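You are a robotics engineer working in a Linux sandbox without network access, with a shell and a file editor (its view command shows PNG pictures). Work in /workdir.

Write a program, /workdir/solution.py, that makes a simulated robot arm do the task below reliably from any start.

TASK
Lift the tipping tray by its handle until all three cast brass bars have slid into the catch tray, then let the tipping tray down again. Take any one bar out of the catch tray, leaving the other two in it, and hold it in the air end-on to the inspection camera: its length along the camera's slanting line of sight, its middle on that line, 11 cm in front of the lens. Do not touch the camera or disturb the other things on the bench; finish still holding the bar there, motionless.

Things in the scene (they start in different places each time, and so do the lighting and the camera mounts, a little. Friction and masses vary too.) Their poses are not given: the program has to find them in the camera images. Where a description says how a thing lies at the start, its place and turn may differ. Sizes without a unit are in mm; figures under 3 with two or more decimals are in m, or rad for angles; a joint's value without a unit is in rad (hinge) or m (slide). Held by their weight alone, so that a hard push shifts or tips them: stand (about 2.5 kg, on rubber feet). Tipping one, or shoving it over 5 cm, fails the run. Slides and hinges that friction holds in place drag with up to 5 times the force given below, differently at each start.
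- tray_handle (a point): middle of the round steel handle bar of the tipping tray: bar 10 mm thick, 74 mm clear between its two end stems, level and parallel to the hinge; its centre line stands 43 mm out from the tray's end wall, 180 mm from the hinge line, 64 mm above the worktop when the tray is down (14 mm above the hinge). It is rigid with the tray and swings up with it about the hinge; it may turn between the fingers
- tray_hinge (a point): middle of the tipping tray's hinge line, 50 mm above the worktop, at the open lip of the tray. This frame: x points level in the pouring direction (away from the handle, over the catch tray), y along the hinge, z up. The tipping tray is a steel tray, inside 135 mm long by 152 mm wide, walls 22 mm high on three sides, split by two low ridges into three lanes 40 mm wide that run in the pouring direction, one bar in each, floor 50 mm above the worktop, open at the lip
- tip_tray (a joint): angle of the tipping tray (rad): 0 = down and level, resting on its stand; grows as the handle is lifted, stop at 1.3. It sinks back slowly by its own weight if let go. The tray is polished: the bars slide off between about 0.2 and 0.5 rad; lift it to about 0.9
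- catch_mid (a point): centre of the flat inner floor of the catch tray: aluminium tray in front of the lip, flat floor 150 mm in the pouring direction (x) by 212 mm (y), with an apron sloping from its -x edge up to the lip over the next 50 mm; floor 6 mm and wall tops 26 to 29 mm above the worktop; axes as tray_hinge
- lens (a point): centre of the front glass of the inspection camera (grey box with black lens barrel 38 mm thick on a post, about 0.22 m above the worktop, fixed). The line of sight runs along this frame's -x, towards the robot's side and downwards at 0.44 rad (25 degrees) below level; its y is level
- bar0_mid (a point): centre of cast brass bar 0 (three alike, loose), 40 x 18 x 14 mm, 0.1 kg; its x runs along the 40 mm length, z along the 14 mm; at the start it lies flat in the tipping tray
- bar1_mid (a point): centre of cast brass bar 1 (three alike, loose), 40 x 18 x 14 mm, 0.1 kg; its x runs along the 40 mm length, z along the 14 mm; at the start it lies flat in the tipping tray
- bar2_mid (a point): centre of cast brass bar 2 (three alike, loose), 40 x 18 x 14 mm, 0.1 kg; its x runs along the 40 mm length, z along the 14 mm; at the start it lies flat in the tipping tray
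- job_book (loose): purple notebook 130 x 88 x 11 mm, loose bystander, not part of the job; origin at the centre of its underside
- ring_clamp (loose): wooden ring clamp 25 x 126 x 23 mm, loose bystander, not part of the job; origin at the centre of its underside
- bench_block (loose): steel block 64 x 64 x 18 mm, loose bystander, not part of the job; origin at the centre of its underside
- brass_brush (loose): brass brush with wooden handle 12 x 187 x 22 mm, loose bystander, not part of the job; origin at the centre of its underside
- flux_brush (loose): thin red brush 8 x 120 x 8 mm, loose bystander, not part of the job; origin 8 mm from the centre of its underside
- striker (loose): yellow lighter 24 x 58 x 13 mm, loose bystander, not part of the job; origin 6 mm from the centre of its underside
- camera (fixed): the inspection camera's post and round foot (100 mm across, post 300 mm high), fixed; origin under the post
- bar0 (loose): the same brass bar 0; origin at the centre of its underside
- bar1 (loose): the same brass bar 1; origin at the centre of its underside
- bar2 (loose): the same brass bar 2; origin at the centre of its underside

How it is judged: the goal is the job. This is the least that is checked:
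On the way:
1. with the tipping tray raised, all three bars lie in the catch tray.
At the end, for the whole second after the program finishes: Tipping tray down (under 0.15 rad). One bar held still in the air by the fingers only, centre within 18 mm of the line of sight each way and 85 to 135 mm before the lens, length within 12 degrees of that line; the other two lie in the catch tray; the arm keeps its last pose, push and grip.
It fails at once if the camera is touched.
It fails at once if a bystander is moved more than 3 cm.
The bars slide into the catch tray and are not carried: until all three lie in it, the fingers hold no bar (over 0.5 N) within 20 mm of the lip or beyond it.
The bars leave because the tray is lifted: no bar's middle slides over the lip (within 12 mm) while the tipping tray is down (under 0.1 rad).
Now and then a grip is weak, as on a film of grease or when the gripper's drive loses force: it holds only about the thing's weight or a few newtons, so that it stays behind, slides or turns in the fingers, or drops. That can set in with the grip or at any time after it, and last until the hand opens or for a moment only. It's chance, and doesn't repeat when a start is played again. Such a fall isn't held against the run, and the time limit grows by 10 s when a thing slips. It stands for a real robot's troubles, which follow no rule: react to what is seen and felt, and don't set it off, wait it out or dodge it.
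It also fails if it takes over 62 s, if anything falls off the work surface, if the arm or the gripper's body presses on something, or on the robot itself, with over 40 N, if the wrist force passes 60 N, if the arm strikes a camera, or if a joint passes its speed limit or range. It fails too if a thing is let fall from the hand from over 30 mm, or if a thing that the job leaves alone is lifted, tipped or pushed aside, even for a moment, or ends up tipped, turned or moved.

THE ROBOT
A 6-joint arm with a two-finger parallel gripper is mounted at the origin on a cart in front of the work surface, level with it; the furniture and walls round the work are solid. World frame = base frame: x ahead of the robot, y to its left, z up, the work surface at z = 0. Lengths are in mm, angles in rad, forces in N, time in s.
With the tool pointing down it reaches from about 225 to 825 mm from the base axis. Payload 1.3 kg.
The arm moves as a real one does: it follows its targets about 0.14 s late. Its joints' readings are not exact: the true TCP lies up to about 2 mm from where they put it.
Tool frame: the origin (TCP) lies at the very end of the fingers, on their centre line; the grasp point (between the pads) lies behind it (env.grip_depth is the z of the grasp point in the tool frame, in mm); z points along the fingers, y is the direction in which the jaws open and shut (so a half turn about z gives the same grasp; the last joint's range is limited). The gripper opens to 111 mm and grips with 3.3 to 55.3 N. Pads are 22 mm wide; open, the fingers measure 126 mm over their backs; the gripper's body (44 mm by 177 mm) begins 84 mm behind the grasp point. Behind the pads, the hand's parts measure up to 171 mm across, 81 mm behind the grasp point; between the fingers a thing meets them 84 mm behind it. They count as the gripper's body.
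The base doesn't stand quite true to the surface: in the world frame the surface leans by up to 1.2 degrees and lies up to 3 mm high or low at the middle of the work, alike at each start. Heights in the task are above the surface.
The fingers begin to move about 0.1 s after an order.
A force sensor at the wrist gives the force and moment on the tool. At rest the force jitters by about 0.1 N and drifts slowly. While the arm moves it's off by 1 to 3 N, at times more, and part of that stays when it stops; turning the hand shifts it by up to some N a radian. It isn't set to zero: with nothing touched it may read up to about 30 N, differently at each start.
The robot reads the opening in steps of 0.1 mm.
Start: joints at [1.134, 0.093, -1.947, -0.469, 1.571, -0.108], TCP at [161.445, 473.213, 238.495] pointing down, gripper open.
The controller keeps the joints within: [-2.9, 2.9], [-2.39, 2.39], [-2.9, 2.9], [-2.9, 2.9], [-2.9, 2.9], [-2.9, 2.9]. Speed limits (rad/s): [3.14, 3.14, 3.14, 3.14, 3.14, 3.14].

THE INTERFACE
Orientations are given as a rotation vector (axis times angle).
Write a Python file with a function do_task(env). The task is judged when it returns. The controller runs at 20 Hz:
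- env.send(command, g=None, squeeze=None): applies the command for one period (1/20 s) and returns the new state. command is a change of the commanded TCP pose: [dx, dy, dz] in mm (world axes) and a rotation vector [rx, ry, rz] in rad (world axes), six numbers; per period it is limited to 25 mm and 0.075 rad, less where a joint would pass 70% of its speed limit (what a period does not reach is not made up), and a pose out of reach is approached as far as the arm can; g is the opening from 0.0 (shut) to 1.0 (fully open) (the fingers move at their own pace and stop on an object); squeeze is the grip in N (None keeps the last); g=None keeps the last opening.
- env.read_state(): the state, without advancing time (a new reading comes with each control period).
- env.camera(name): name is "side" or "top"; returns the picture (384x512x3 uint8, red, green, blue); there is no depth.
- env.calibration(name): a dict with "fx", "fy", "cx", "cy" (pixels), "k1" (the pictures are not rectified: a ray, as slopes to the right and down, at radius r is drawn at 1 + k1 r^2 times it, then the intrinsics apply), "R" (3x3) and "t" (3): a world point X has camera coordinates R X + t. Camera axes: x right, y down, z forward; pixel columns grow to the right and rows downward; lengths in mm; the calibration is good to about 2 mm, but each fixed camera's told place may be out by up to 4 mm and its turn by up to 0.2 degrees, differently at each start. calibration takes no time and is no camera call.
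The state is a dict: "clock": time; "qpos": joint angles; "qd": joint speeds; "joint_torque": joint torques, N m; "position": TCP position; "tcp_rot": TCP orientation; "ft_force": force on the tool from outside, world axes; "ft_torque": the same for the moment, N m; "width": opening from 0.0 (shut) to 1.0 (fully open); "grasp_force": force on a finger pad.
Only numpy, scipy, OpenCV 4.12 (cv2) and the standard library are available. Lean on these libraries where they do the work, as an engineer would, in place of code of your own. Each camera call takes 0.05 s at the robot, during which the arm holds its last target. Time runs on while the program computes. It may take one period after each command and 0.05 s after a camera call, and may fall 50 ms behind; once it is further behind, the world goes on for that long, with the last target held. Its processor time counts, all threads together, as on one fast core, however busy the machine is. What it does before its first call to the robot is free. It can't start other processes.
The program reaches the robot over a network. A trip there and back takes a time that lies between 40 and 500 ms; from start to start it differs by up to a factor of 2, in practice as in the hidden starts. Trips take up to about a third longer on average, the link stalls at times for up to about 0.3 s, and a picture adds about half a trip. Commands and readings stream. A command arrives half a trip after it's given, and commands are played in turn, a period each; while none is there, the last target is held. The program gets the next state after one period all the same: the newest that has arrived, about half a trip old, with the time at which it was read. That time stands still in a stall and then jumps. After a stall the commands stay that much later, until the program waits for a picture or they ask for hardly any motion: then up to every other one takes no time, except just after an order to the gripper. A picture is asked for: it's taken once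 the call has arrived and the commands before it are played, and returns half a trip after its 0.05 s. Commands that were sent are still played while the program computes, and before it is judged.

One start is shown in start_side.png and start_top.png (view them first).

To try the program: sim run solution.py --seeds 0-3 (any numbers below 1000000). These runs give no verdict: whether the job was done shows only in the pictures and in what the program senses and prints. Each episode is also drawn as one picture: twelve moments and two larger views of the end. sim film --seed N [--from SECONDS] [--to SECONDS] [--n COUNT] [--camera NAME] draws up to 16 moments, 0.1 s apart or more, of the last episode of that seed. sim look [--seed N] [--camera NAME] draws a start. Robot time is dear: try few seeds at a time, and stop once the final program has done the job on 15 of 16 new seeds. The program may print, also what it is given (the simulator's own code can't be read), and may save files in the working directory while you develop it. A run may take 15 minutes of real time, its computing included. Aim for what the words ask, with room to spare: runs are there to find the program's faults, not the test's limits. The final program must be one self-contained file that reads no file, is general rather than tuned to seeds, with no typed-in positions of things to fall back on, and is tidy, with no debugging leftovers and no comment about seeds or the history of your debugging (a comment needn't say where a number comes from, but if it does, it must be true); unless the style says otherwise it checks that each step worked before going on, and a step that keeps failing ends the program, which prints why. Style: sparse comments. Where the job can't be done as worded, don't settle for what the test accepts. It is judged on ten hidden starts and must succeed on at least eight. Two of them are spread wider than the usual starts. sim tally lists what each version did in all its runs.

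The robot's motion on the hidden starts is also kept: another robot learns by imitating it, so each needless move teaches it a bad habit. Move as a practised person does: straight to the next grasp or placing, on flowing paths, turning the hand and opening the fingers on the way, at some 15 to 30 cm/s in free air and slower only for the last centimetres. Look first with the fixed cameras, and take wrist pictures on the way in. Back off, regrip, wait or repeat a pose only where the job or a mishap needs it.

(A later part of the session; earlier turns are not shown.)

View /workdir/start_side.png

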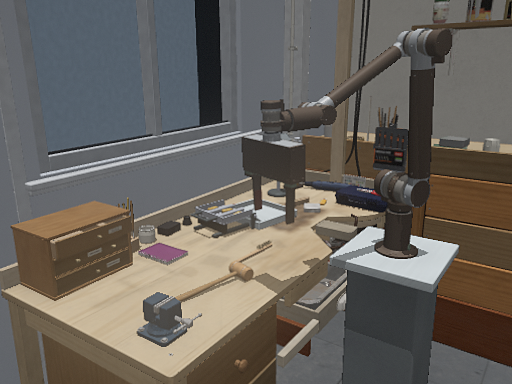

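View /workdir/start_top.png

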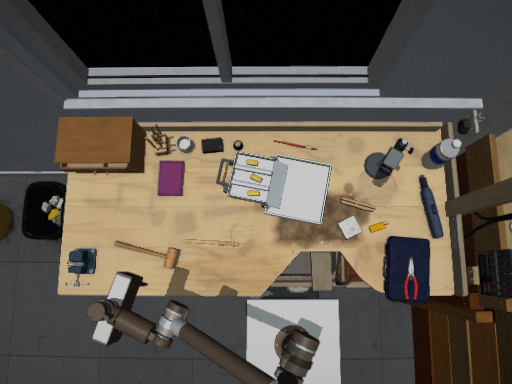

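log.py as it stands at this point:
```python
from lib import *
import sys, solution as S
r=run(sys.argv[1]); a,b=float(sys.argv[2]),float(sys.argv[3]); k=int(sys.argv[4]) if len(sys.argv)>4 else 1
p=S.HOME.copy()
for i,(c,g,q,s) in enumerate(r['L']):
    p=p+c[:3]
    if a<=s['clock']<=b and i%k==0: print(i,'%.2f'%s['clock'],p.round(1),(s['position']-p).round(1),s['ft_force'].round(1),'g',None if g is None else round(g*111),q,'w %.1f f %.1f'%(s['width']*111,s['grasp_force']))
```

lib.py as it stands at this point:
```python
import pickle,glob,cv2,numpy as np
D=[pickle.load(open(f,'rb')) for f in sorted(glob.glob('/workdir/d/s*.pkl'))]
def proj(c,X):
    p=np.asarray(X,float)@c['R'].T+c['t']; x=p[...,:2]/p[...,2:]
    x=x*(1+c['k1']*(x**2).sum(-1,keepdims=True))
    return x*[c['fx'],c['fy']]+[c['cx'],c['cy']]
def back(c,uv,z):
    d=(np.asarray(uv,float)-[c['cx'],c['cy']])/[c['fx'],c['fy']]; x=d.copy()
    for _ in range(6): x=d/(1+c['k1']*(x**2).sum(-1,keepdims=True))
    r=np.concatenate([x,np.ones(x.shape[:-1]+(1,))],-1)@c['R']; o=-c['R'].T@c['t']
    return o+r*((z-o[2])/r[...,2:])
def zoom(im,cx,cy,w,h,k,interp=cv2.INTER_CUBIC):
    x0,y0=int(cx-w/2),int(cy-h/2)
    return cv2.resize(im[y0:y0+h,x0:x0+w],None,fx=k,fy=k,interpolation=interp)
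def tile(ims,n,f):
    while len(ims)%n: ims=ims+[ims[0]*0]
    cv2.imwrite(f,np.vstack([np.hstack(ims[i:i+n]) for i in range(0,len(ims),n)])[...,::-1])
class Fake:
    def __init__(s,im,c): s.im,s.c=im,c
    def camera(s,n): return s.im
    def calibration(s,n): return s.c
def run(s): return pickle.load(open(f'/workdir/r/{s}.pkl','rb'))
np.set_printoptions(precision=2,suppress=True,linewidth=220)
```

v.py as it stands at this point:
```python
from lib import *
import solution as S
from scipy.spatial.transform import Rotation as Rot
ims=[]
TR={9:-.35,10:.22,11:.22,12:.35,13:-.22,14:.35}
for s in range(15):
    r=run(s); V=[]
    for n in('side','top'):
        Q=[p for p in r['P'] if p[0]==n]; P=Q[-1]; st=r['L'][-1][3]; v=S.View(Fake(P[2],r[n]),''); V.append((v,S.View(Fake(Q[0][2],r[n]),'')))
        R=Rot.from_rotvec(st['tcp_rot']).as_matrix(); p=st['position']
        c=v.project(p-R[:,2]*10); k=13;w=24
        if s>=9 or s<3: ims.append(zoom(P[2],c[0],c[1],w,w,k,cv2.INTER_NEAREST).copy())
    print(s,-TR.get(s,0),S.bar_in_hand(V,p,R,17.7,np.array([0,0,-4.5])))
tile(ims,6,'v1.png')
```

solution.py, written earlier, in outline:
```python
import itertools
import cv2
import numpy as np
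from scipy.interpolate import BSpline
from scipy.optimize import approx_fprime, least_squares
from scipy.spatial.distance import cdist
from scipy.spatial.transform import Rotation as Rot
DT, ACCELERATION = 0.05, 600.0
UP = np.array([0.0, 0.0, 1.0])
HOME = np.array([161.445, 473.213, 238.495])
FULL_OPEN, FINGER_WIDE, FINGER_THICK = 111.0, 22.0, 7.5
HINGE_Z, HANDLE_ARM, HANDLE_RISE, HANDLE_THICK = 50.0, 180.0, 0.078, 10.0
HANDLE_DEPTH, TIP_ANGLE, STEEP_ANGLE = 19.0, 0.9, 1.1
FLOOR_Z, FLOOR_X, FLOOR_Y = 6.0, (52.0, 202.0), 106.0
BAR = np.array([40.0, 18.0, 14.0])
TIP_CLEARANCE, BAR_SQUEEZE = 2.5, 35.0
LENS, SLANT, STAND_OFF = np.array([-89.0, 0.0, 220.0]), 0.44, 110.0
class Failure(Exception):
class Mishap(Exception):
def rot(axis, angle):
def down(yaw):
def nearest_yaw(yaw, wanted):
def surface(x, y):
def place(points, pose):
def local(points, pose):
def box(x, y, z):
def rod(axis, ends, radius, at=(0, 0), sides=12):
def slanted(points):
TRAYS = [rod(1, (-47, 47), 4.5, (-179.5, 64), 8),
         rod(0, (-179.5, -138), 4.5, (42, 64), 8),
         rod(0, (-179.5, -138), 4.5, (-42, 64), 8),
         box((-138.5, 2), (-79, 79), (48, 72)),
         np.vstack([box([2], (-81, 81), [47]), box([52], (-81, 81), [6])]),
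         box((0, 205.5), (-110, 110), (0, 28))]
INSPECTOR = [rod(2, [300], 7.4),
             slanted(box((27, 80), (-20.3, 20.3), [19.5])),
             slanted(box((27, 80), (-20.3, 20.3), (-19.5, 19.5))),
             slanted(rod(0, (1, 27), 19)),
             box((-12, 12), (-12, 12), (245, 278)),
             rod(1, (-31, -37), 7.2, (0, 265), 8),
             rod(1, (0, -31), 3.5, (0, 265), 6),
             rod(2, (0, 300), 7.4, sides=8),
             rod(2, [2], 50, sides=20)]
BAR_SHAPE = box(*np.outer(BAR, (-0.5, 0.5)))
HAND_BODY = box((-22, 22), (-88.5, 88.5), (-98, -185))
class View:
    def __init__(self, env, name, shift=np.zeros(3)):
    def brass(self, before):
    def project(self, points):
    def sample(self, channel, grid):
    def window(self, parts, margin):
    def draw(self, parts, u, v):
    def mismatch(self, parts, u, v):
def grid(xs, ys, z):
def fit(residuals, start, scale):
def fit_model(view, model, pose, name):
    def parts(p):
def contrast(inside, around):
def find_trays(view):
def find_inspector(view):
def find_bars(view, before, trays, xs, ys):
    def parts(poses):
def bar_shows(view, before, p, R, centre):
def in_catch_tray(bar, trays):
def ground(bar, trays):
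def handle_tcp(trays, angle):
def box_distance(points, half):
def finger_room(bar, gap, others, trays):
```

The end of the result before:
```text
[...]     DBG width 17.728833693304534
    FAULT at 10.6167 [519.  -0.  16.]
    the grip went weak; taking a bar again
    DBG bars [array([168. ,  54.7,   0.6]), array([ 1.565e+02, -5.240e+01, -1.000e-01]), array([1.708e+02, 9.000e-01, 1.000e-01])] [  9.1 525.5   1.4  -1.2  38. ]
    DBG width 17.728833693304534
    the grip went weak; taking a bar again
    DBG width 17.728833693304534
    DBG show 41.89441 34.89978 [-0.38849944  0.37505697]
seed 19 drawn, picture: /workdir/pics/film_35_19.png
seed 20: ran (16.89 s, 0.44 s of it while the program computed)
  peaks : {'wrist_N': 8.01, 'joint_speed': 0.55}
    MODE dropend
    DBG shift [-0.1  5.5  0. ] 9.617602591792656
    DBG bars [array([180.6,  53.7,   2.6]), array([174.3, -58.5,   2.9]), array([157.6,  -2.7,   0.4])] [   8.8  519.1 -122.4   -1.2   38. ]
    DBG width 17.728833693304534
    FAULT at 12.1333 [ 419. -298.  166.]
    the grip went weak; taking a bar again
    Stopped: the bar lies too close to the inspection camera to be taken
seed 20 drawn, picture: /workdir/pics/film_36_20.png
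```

```bash
cd /workdir; python3 log.py 15 4.6 6.0 2; echo; python3 log.py 19 10.4 11.9;echo;  python3 log.py 19 16 19.5; echo; python3 log.py 17 11.5 13.3 2
cat > v.py <<'E'
from lib import *
ims=[]
for s in (17,20):
    P=run(s)['P']
    ims+=[zoom(p[2],310,190,210,150,3) for p in (P+P[-1:])[1:4]]
tile(ims,3,'v1.png')
E
python3 v.py; sim tally | tail -7
```

View /workdir/v1.png

```text
86 4.62 [574.6 254.2 158.4] [  3.6  20.3 -22.4] [ 3.3 -2.7 -0.1] g 0 22 w 9.4 f 22.0
88 4.72 [573.  245.5 166.8] [  3.9  21.4 -20.4] [ 2.9 -1.6  0.6] g 0 22 w 9.4 f 22.0
90 4.83 [571.3 236.3 174.4] [  4.   21.3 -17. ] [ 2.7 -1.8 -0.4] g 16 22 w 9.4 f 22.0
92 4.92 [570.  229.6 179.4] [  3.7  19.2 -12.7] [ 4.7 -1.6 -0. ] g 16 22 w 9.4 f 22.0
94 5.03 [569.6 227.3 181.1] [ 1.8 12.2 -6.5] [ 0.5 -2.5  3.2] g 16 22 w 13.6 f 0.6
96 5.12 [569.6 227.3 181.1] [-0.   6.4 -2. ] [ 0.3 -2.6  3. ] g 16 22 w 15.8 f 0.6
98 5.22 [569.6 227.3 181.1] [-0.6  3.9  0.1] [ 1.  -2.7  2.4] g 0 22 w 16.0 f 0.7
100 5.33 [569.6 227.3 181.1] [-0.8  3.5  0.6] [ 0.8 -2.2  3.4] g 0 22 w 15.4 f 0.9
102 5.59 [570.1 229.7 179.4] [-1.1  1.9  3.7] [-0.3  0.7  5.9] g 0 10 w 9.6 f 10.0
104 5.69 [571.4 236.8 174.1] [-2.3 -5.2  9. ] [-0.5  1.2  6.4] g 0 10 w 9.6 f 10.0
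106 5.78 [573.3 247.4 165. ] [ -4.2 -15.9  18. ] [-2.8  0.7  8.2] g 0 10 w 9.6 f 10.0
108 5.89 [575.2 257.8 154.6] [ -5.1 -20.   23.4] [-2.   2.2 10. ] g 0 10 w 9.6 f 10.0
110 5.99 [577.  267.4 143.3] [ -5.2 -20.   26.2] [-2.7  4.   8.9] g 0 10 w 9.6 f 10.0

195 10.42 [522.3  -1.1  21.3] [  0.3  -0.7 -11.7] [-2.9 -9.8  7.5] g 0 35.0 w 17.7 f 34.8
196 10.47 [522.1  -1.5  28. ] [  0.5   0.  -18.4] [-3.  -9.6  8.4] g 0 35.0 w 17.7 f 34.8
197 10.52 [521.8  -2.4  36.1] [ -0.5   1.3 -26.4] [-3.  -8.8  6.8] g 0 35.0 w 17.7 f 34.8
198 10.57 [521.3  -3.9  45.7] [ -2.2   3.3 -34.8] [-4.2 -8.6  4.9] g 0 35.0 w 17.7 f 34.8
199 10.62 [520.4  -6.4  56.6] [ -1.6   6.  -40.9] [-4.8 -9.5  5.6] g 0 35.0 w 17.7 f 34.8
200 10.67 [519.1 -10.   68.6] [ -0.6   9.7 -46.2] [-4.3 -9.   6.6] g 0 6 w 17.7 f 34.8
201 10.72 [517.4 -14.7  80.2] [ -0.2  14.6 -50.7] [-5.3 -8.4  5.1] g 0 6 w 18.0 f 6.0
202 10.77 [516.6 -17.2  85.1] [  0.6  16.8 -46.5] [-2.7 -8.3  4.7] g 0 6 w 18.0 f 6.0
203 10.82 [516.6 -17.   85.8] [  2.1  16.1 -35.4] [-3.5 -6.9  5.5] g 0 6 w 18.0 f 6.0
204 10.87 [516.9 -16.3  87.9] [  2.5  13.2 -25.1] [-2.7 -8.2  6.8] g 0 6 w 18.0 f 6.0
205 10.92 [517.3 -15.   91.3] [  1.5   8.9 -18.9] [-3.8 -9.6  7.1] g 0 6 w 18.0 f 6.0
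206 10.97 [518.1 -12.9  95.9] [  0.    4.8 -17.6] [ -4.2 -11.    7.4] g 0 6 w 18.0 f 6.0
207 11.02 [519.6  -8.6 100.2] [ -2.5   0.2 -18.7] [-3.6 -9.5  6.6] g 0 6 w 18.0 f 6.0
208 11.06 [521.   -4.8  93.6] [-4.6 -3.2 -9.9] [-3.2 -9.1  6.5] g 0 6 w 18.0 f 6.0
209 11.12 [521.5  -3.2  84.3] [-7.1 -4.4  2.3] [-4.6 -9.5  6.6] g 0 6 w 18.0 f 6.0
210 11.17 [521.9  -2.2  74. ] [-8.  -6.1 15.4] [ -4.8 -10.1   6.7] g 0 6 w 18.0 f 6.0
211 11.22 [522.1  -1.7  64.9] [-5.6 -6.9 26.7] [-2.8 -9.4  8.1] g 0 6 w 18.0 f 6.0
212 11.27 [522.2  -1.3  57.2] [-3.6 -6.3 34.1] [-3.7 -9.   9.9] g 0 6 w 18.0 f 6.0
213 11.32 [522.3  -1.1  51.1] [-2.4 -4.2 34.8] [-1.3 -8.5  8.1] g 0 6 w 18.0 f 6.0
214 11.36 [522.3  -1.   46.4] [-3.1 -1.4 32.3] [-3.2 -7.5  6.6] g 0 6 w 18.0 f 6.0
215 11.42 [522.3  -0.9  43. ] [-3.1  1.9 25.8] [-2.6 -9.2  6.2] g 0 6 w 18.0 f 6.0
216 11.47 [522.4  -0.9  40.1] [-2.8  2.2 21.8] [-2.5 -9.6  6.7] g 0 6 w 18.0 f 6.0
217 11.52 [522.4  -0.8  37.1] [-2.7  1.  18.5] [-4.4 -8.8  6.1] g 0 6 w 18.0 f 6.0
218 11.57 [522.4  -0.8  34.1] [-2.2  0.1 16.5] [-3.4 -9.5  6.9] g 0 6 w 18.0 f 6.0
219 11.62 [522.4  -0.8  31.2] [-1.7 -0.4 15.4] [-3.4 -9.5  7.3] g 0 6 w 18.0 f 6.0
220 11.67 [522.4  -0.8  28.2] [-1.2 -0.5 14.6] [-3.1 -9.1  6.1] g 0 6 w 18.0 f 6.0
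221 11.72 [522.4  -0.8  25.3] [-0.7 -0.  14.2] [-4.3 -8.6  6.5] g 0 6 w 18.0 f 6.0
222 11.77 [522.4  -0.7  22.3] [-0.   0.4 14. ] [-2.6 -9.   5.5] g 0 6 w 18.0 f 6.0
223 11.82 [522.4  -0.7  20.3] [ 0.6  0.6 13. ] [-2.6 -9.5  6.3] g 0 6 w 18.0 f 6.0
224 11.87 [522.4  -0.7  19.4] [ 1.1  0.6 11. ] [-3.8 -9.4  5.9] g 0 6 w 18.0 f 6.0

303 16.02 [525.5   2.6  38. ] [  1.3  38.4 102.9] [-2.  -8.4  6.3] g 38 35.0 w 38.0 f 0.0
304 16.08 [525.5   2.1  32.1] [ 1.7 28.8 96.9] [-1.4 -6.8  7.6] g 38 35.0 w 38.0 f 0.0
305 16.13 [525.5   1.9  27.6] [ 1.9 20.6 90.1] [ -3.1 -10.2   7.1] g 38 35.0 w 38.0 f 0.0
306 16.18 [525.5   1.7  23.7] [ 2.  14.6 81.9] [-2.7 -9.4  7.6] g 38 35.0 w 38.0 f 0.0
307 16.23 [525.5   1.5  19.7] [ 2.   9.8 73.4] [-2.8 -8.9  5.8] g 38 35.0 w 38.0 f 0.0
308 16.28 [525.5   1.4  15.8] [ 1.9  5.9 65.3] [-4.3 -9.4  7.2] g 38 35.0 w 38.0 f 0.0
309 16.33 [525.5   1.4  12.5] [ 1.8  3.2 57.5] [-3.6 -9.2  7. ] g 38 35.0 w 38.0 f 0.0
310 16.38 [525.5   1.4  10.9] [ 1.7  1.2 49.2] [ -4.4 -10.8   6.9] g 38 35.0 w 38.0 f 0.0
311 16.43 [525.5   1.4   9.4] [ 1.7 -0.1 42.2] [ -4.4 -10.8   7.6] g 38 35.0 w 38.0 f 0.0
312 16.48 [525.5   1.4   9.4] [ 1.7 -1.  35. ] [ -3.4 -10.    6.9] g 38 35.0 w 38.0 f 0.0
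313 16.53 [525.5   1.4   9.4] [ 1.7 -1.5 29.1] [-2.4 -9.2  6.7] g 38 35.0 w 38.0 f 0.0
314 16.58 [525.5   1.4   9.4] [ 2.  -1.9 24.3] [-2.4 -9.5  7.7] g 38 35.0 w 38.0 f 0.0
315 16.63 [525.5   1.4   9.4] [ 2.2 -1.9 19.8] [-3.1 -9.8  7.2] g 38 35.0 w 38.0 f 0.0
316 16.68 [525.5   1.4   9.4] [ 1.9 -1.7 14.9] [-2.9 -8.2  7.2] g 38 35.0 w 38.0 f 0.0
317 16.73 [525.5   1.4   9.4] [ 1.3 -1.4 10.2] [-2.9 -8.9  7.4] g 38 35.0 w 38.0 f 0.0
318 16.78 [525.5   1.4   9.4] [ 0.9 -1.3  6.7] [-3.5 -9.4  7.6] g 38 35.0 w 38.0 f 0.0
319 16.82 [525.5   1.4   9.4] [ 0.8 -1.1  4.5] [-4.4 -9.2  7.2] g 38 35.0 w 38.0 f 0.0
320 16.88 [525.5   1.4   9.4] [ 0.5 -1.   2.5] [-3.9 -9.4  6.6] g 38 35.0 w 38.0 f 0.0
321 16.93 [525.5   1.4   9.4] [ 0.5 -0.9  1.7] [-3.2 -8.9  7.6] g 0 35.0 w 38.0 f 0.0
322 16.98 [525.5   1.4   9.4] [ 0.5 -0.9  1.2] [-3.5 -9.   7.3] g 0 35.0 w 38.0 f 0.0
323 17.03 [525.5   1.4   9.4] [ 0.4 -0.8  0.9] [-3.3 -9.3  7.2] g 0 35.0 w 38.0 f 0.0
324 17.08 [525.5   1.4   9.4] [ 0.3 -0.8  0.6] [-3.4 -9.2  7.5] g 0 35.0 w 36.2 f 0.0
325 17.13 [525.5   1.4   9.4] [ 0.3 -0.7  0.5] [-3.3 -9.2  7.5] g 0 35.0 w 30.5 f 0.0
326 17.18 [525.5   1.4   9.4] [ 0.2 -0.7  0.4] [-2.9 -9.   7.5] g 0 35.0 w 23.3 f 0.0
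327 17.23 [525.5   1.4   9.4] [ 0.2 -0.8  0.3] [-3.  -9.2  7.3] g 0 35.0 w 17.7 f 35.0
328 17.28 [525.5   1.4   9.4] [ 0.2 -0.8  0.3] [-3.7 -9.1  8. ] g 0 35.0 w 17.7 f 35.0
329 17.32 [525.5   1.4  10.3] [ 0.2 -0.8 -0.7] [-3.6 -9.4  8. ] g 0 35.0 w 17.7 f 35.0
330 17.38 [525.5   1.4  12.2] [ 0.2 -0.7 -2.6] [-3.8 -9.3  8.1] g 0 35.0 w 17.7 f 35.0
331 17.43 [525.5   1.3  15.8] [ 0.2 -0.7 -6.1] [-3.5 -9.2  8. ] g 0 35.0 w 17.8 f 14.8
332 17.48 [525.4   1.2  18.2] [ 0.3 -0.6 -8.6] [-3.3 -9.4  7.8] g 0 35.0 w 18.0 f 4.5
333 17.53 [525.5   1.3  18.8] [ 0.  -0.5 -9.4] [-2.2 -9.4  7.6] g 0 35.0 w 18.0 f 3.8
334 17.58 [525.5   1.4  19.4] [ -1.7  -0.4 -10. ] [-3.9 -9.6  5.3] g 0 35.0 w 18.0 f 3.7
335 17.63 [525.5   1.4  19.4] [-2.1 -0.3 -8.4] [-3.2 -9.5  5.4] g 0 35.0 w 18.0 f 3.7
336 17.68 [525.5   1.4  19.4] [-1.8 -0.4 -6.1] [-3.1 -9.4  6.5] g 0 35.0 w 18.0 f 3.7
337 17.73 [525.5   1.4  19.4] [-1.9 -0.3 -4.9] [-3.5 -9.5  6.9] g 0 35.0 w 18.0 f 3.7
338 17.78 [525.5   1.4  19.4] [-2.  -0.1 -3.8] [-3.6 -9.3  6.8] g 0 35.0 w 18.0 f 3.7
339 17.83 [525.5   1.4  19.4] [-1.9 -0.2 -3. ] [-3.5 -9.3  6.8] g 38 35.0 w 17.8 f 3.7
340 17.88 [525.5   1.4  19.4] [-1.9 -0.3 -2.5] [-3.7 -8.9  6.4] g 38 35.0 w 17.8 f 3.7
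341 17.93 [525.5   1.4  19.4] [-1.8 -0.3 -2.1] [-3.6 -9.2  7. ] g 38 35.0 w 17.8 f 3.7
342 17.98 [525.5   1.4  19.4] [-1.6 -0.3 -1.6] [-3.4 -9.2  7.3] g 38 35.0 w 19.7 f 0.0
343 18.03 [525.5   1.4  19.4] [-1.4 -0.3 -1.2] [-3.2 -9.2  7.3] g 38 35.0 w 25.4 f 0.0
344 18.07 [525.5   1.4  18.8] [-1.4 -0.4 -0.5] [-3.5 -9.3  6.9] g 38 35.0 w 31.3 f 0.0
345 18.12 [525.5   1.4  17. ] [-1.4 -0.4  1.4] [-3.  -9.4  6.7] g 38 35.0 w 35.7 f 0.0
346 18.18 [525.5   1.4  14.4] [-1.4 -0.1  4.1] [-3.  -9.5  6.6] g 38 35.0 w 37.2 f 0.0
347 18.23 [525.5   1.4  11.8] [-1.5  0.1  6.6] [-3.4 -9.3  6.7] g 38 35.0 w 37.8 f 0.0
348 18.28 [525.5   1.4  10. ] [-1.3  0.2  8.5] [-3.7 -9.1  6.9] g 38 35.0 w 37.9 f 0.0
349 18.33 [525.5   1.4   9.4] [-0.   0.2  9.5] [-3.7 -8.5  8.1] g 38 35.0 w 38.0 f 0.0
350 18.38 [525.5   1.4   9.4] [1.  0.2 8.5] [-2.8 -8.6  7.7] g 38 35.0 w 38.0 f 0.0
351 18.43 [525.5   1.4   9.4] [0.7 0.2 6.1] [-3.  -9.2  7.1] g 38 35.0 w 38.0 f 0.0
352 18.48 [525.5   1.4   9.4] [0.7 0.2 4.3] [-3.2 -9.   6.7] g 38 35.0 w 38.0 f 0.0
353 18.53 [525.5   1.4   9.4] [0.9 0.2 3.4] [-3.7 -9.5  7.5] g 38 35.0 w 38.0 f 0.0
354 18.57 [525.5   1.4   9.4] [0.8 0.2 2.6] [-3.4 -9.5  7.1] g 0 35.0 w 38.0 f 0.0
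355 18.63 [525.5   1.4   9.4] [0.7 0.2 1.8] [-3.4 -9.7  7.1] g 0 35.0 w 38.0 f 0.0
356 18.68 [525.5   1.4   9.4] [0.6 0.1 1.5] [-3.3 -9.1  7.2] g 0 35.0 w 38.0 f 0.0
357 18.73 [525.5   1.4   9.4] [0.6 0.1 1.1] [-3.4 -9.   7.4] g 0 35.0 w 36.8 f 0.0
358 18.78 [525.5   1.4   9.4] [0.5 0.1 0.8] [-3.6 -8.9  7.2] g 0 35.0 w 30.5 f 0.0
359 18.83 [525.5   1.4   9.4] [0.4 0.1 0.6] [-3.4 -9.4  7.3] g 0 35.0 w 23.3 f 0.0
360 18.88 [525.5   1.4   9.4] [ 0.4 -0.   0.5] [-3.2 -8.5  7.8] g 0 35.0 w 17.7 f 35.0
361 18.93 [525.5   1.4   9.4] [ 0.4 -0.1  0.5] [-3.2 -8.9  7.4] g 0 35.0 w 17.7 f 35.0
362 18.98 [525.5   1.4  10.3] [ 0.4 -0.1 -0.5] [-3.6 -9.1  8.2] g 0 35.0 w 17.7 f 35.0
363 19.02 [525.5   1.4  12.2] [ 0.5 -0.  -2.4] [-3.6 -8.9  7.8] g 0 35.0 w 17.7 f 35.0
364 19.07 [525.5   1.3  15.8] [ 0.5  0.  -5.9] [-3.7 -9.1  8.1] g 0 35.0 w 17.7 f 35.0
365 19.13 [525.4   1.1  20.7] [  0.6   0.2 -10.9] [-3.6 -8.8  8.2] g 0 35.0 w 17.7 f 35.0
366 19.18 [525.2   0.7  27.1] [  0.7   0.7 -17.2] [-2.4 -9.1  8.4] g 0 35.0 w 17.7 f 35.0
367 19.23 [524.9  -0.1  34.8] [ -0.9   1.6 -24.8] [-2.4 -9.   5.4] g 0 35.0 w 17.7 f 35.0
368 19.28 [524.4  -1.5  43.9] [ -2.3   3.2 -32.2] [-3.  -8.4  3.7] g 0 35.0 w 17.7 f 35.0
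369 19.33 [523.6  -3.7  54.2] [ -1.6   5.5 -37.1] [-4.3 -8.2  4.8] g 0 35.0 w 17.7 f 35.0
370 19.38 [522.4  -7.1  65.8] [ -0.1   8.8 -41.6] [-3.6 -8.6  6.8] g 0 35.0 w 17.7 f 35.0
371 19.43 [520.7 -11.5  77.5] [  1.4  13.4 -45.4] [-3.4 -9.8  6. ] g 0 35.0 w 17.7 f 35.0
372 19.48 [518.9 -16.5  87.5] [  3.1  18.2 -46.2] [-2.9 -8.7  5.8] g 0 35.0 w 17.7 f 35.0

222 11.54 [ 403.6 -183.1  150.8] [  8.9  35.6 -16.2] [10.9  0.2 -4.5] g 0 35.0 w 17.7 f 35.0
224 11.65 [ 398.8 -200.   155.9] [  9.8  38.  -15.3] [ 9.5 -2.4 -3.1] g 0 35.0 w 17.7 f 35.0
226 11.75 [ 392.8 -221.1  161.3] [ 10.5  42.5 -15.7] [10.6  0.9 -4.6] g 24 35.0 w 17.7 f 35.0
228 11.85 [ 387.5 -239.9  165.2] [ 11.5  45.  -14.5] [12.5  1.1 -3.4] g 0 35.0 w 18.3 f 0.0
230 11.95 [ 386.8 -242.5  165.8] [  5.1  28.1 -11.1] [11.3  2.1 -3.9] g 0 35.0 w 23.2 f 0.0
232 12.05 [ 388.3 -237.3  165.8] [-4.2  1.8 -7.5] [ 9.3 -4.3 -1.4] g 0 35.0 w 18.5 f 0.0
234 12.15 [ 390.5 -229.2  165.6] [-6.9 -9.4 -5.7] [11.2 -0.1 -3.3] g 0 35.0 w 4.8 f 0.0
236 12.25 [ 390.5 -229.2  165.6] [-5.2 -7.2 -4. ] [10.9  0.2 -3.2] g 38 35.0 w 0.6 f 0.0
238 12.34 [ 390.5 -229.2  165.6] [-2.  -2.9 -2. ] [11.6 -0.2 -3. ] g 38 35.0 w 0.7 f 0.0
240 12.45 [ 390.5 -229.2  165.6] [ 0.7  0.8 -0.6] [11.3  0.  -4. ] g 38 35.0 w 12.6 f 0.0
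242 12.55 [ 391.3 -226.5  166.2] [ 0.3 -1.6 -0.7] [10.6  0.3 -3.3] g 38 35.0 w 28.0 f 0.0
244 12.64 [ 393.5 -218.3  166.9] [ -2.4 -10.6  -1.1] [10.8 -0.2 -3.1] g 38 35.0 w 36.5 f 0.0
246 12.75 [ 397.3 -204.5  167.5] [ -6.3 -24.4  -0.3] [11.8  0.2 -2.7] g 38 35.0 w 37.9 f 0.0
248 12.85 [ 402.7 -185.1  168. ] [ -9.4 -35.4  -0.5] [12.5  0.8 -2.6] g 38 35.0 w 38.0 f 0.0
250 12.94 [ 409.5 -160.4  168.6] [-12.9 -48.   -0.7] [10.9  0.5 -3.3] g 38 35.0 w 38.0 f 0.0
252 13.05 [ 416.7 -134.   169. ] [-13.8 -54.7   0.7] [11.7  0.4 -1.9] g 38 35.0 w 38.0 f 0.0
254 13.15 [ 424.  -107.7  169.3] [-15.5 -56.6  -0.5] [11.5 -0.5 -2.1] g 38 35.0 w 38.0 f 0.0
256 13.25 [431.3 -81.3 169.6] [-17.7 -56.   -2.8] [10.8 -0.8 -2.3] g 38 35.0 w 38.0 f 0.0
version 7, dev.py: 1 runs, on seeds 15; peak wrist force 9 N, highest fall 13 mm, largest shift of a thing to be left alone 0 mm
version 8, dev.py: 1 runs, on seeds 16; peak wrist force 8 N, highest fall 19 mm, largest shift of a thing to be left alone 0 mm
version 9, dev.py: 1 runs, on seeds 17; peak wrist force 8 N, highest fall 94 mm, largest shift of a thing to be left alone 4 mm
version 10, dev.py: 1 runs, on seeds 18; peak wrist force 13 N, highest fall 15 mm, largest shift of a thing to be left alone 0 mm
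version 11, dev.py: 1 runs, on seeds 19; peak wrist force 12 N, highest fall 17 mm, largest shift of a thing to be left alone 0 mm
version 12, dev.py: 1 runs, on seeds 20; peak wrist force 8 N, highest fall 110 mm, largest shift of a thing to be left alone 6 mm
The program as it stands hasn't run.
```

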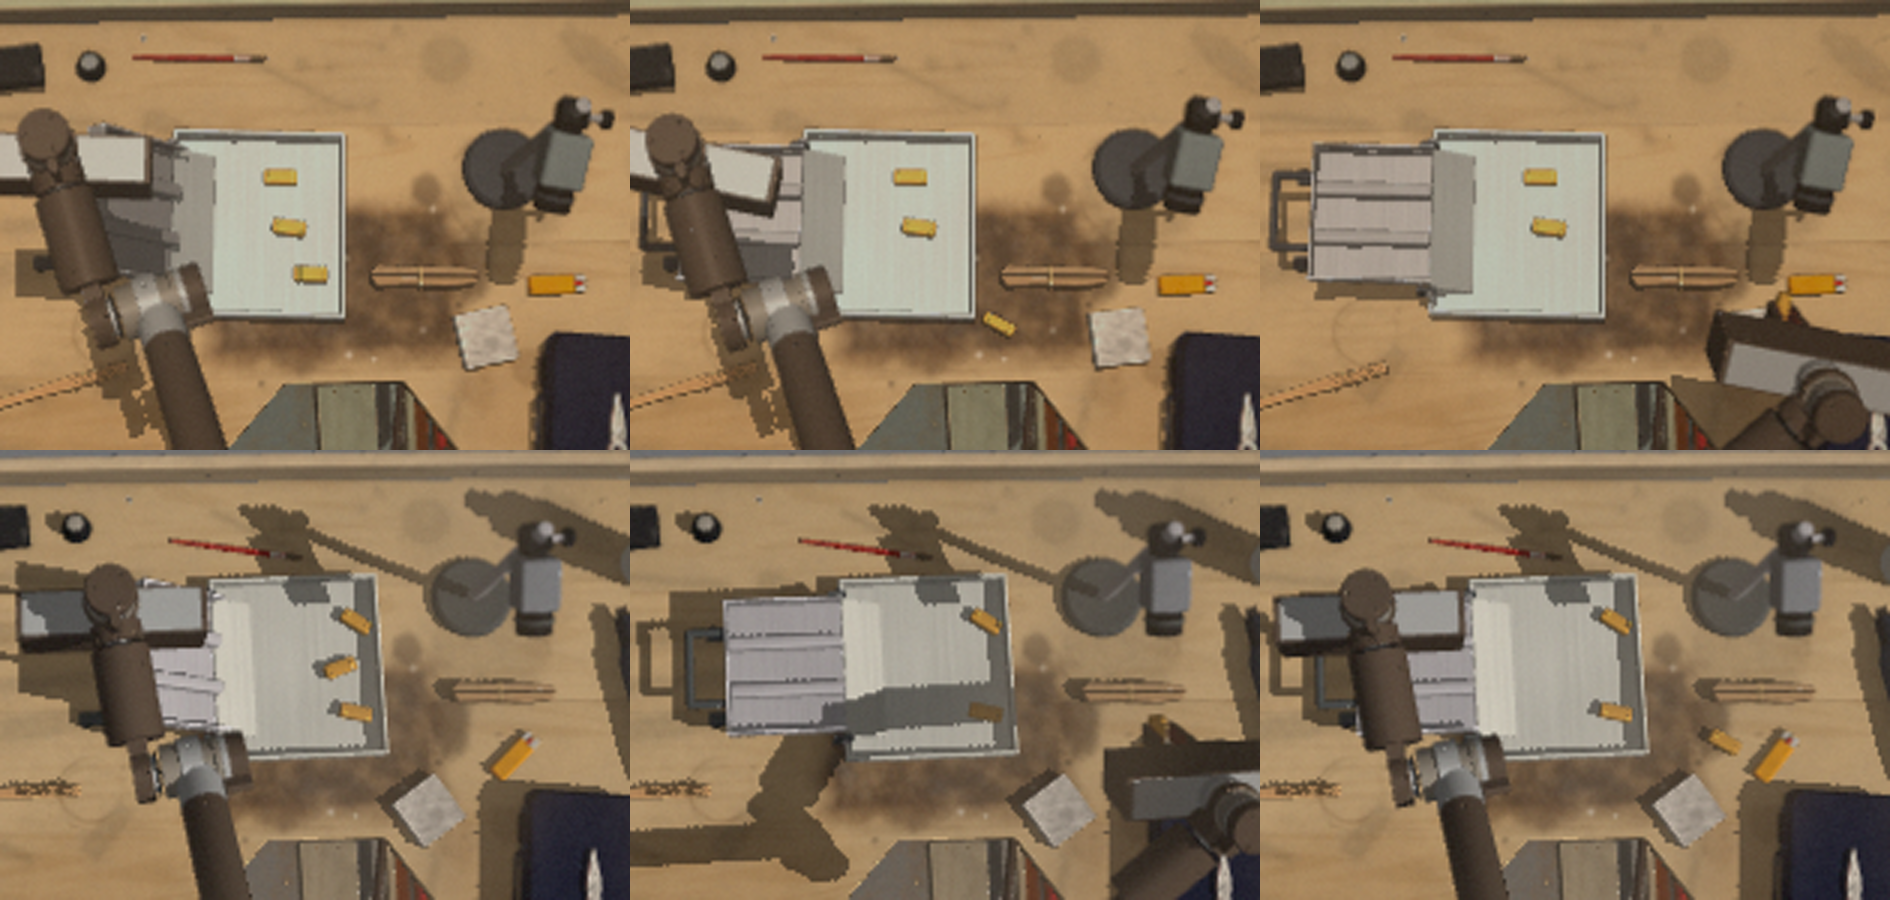

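```bash
cd /workdir; cat > v.py <<'E'
from lib import *
import solution as S
r=run(20); V=[S.View(Fake(p[2],r['top']),'') for p in r['P']]
t=S.find_trays(V[0]); c=S.find_inspector(V[0]); print(t,c,V[0].wood)
b=S.find_bars(V[3],V[0],t,(0,640),(-320,320)); print(np.array(b))
print(S.camera_room([(S.place([0,0,z],b[0]),S.down(1)) for z in (10,60,110)],c))
g=lambda x:np.dstack([np.clip(x*255,0,255).astype('u1')]*3)
tile([zoom(g(v.brass(V[0])),310,190,210,150,3,0) for v in V[1:]]+[zoom(g(v.warm*1.3),310,190,210,150,3,0) for v in V[1:]],3,'v1.png')
E
python3 v.py
```

View /workdir/v1.png

```text
[520.37  29.7   -1.56] [ 607.4  -298.27    0.04] 0.3070467
[[ 425.6  -277.32    1.02]
 [ 575.85 -150.21    1.02]
 [ 463.53 -145.05    1.36]]
-10.436059683572658
```

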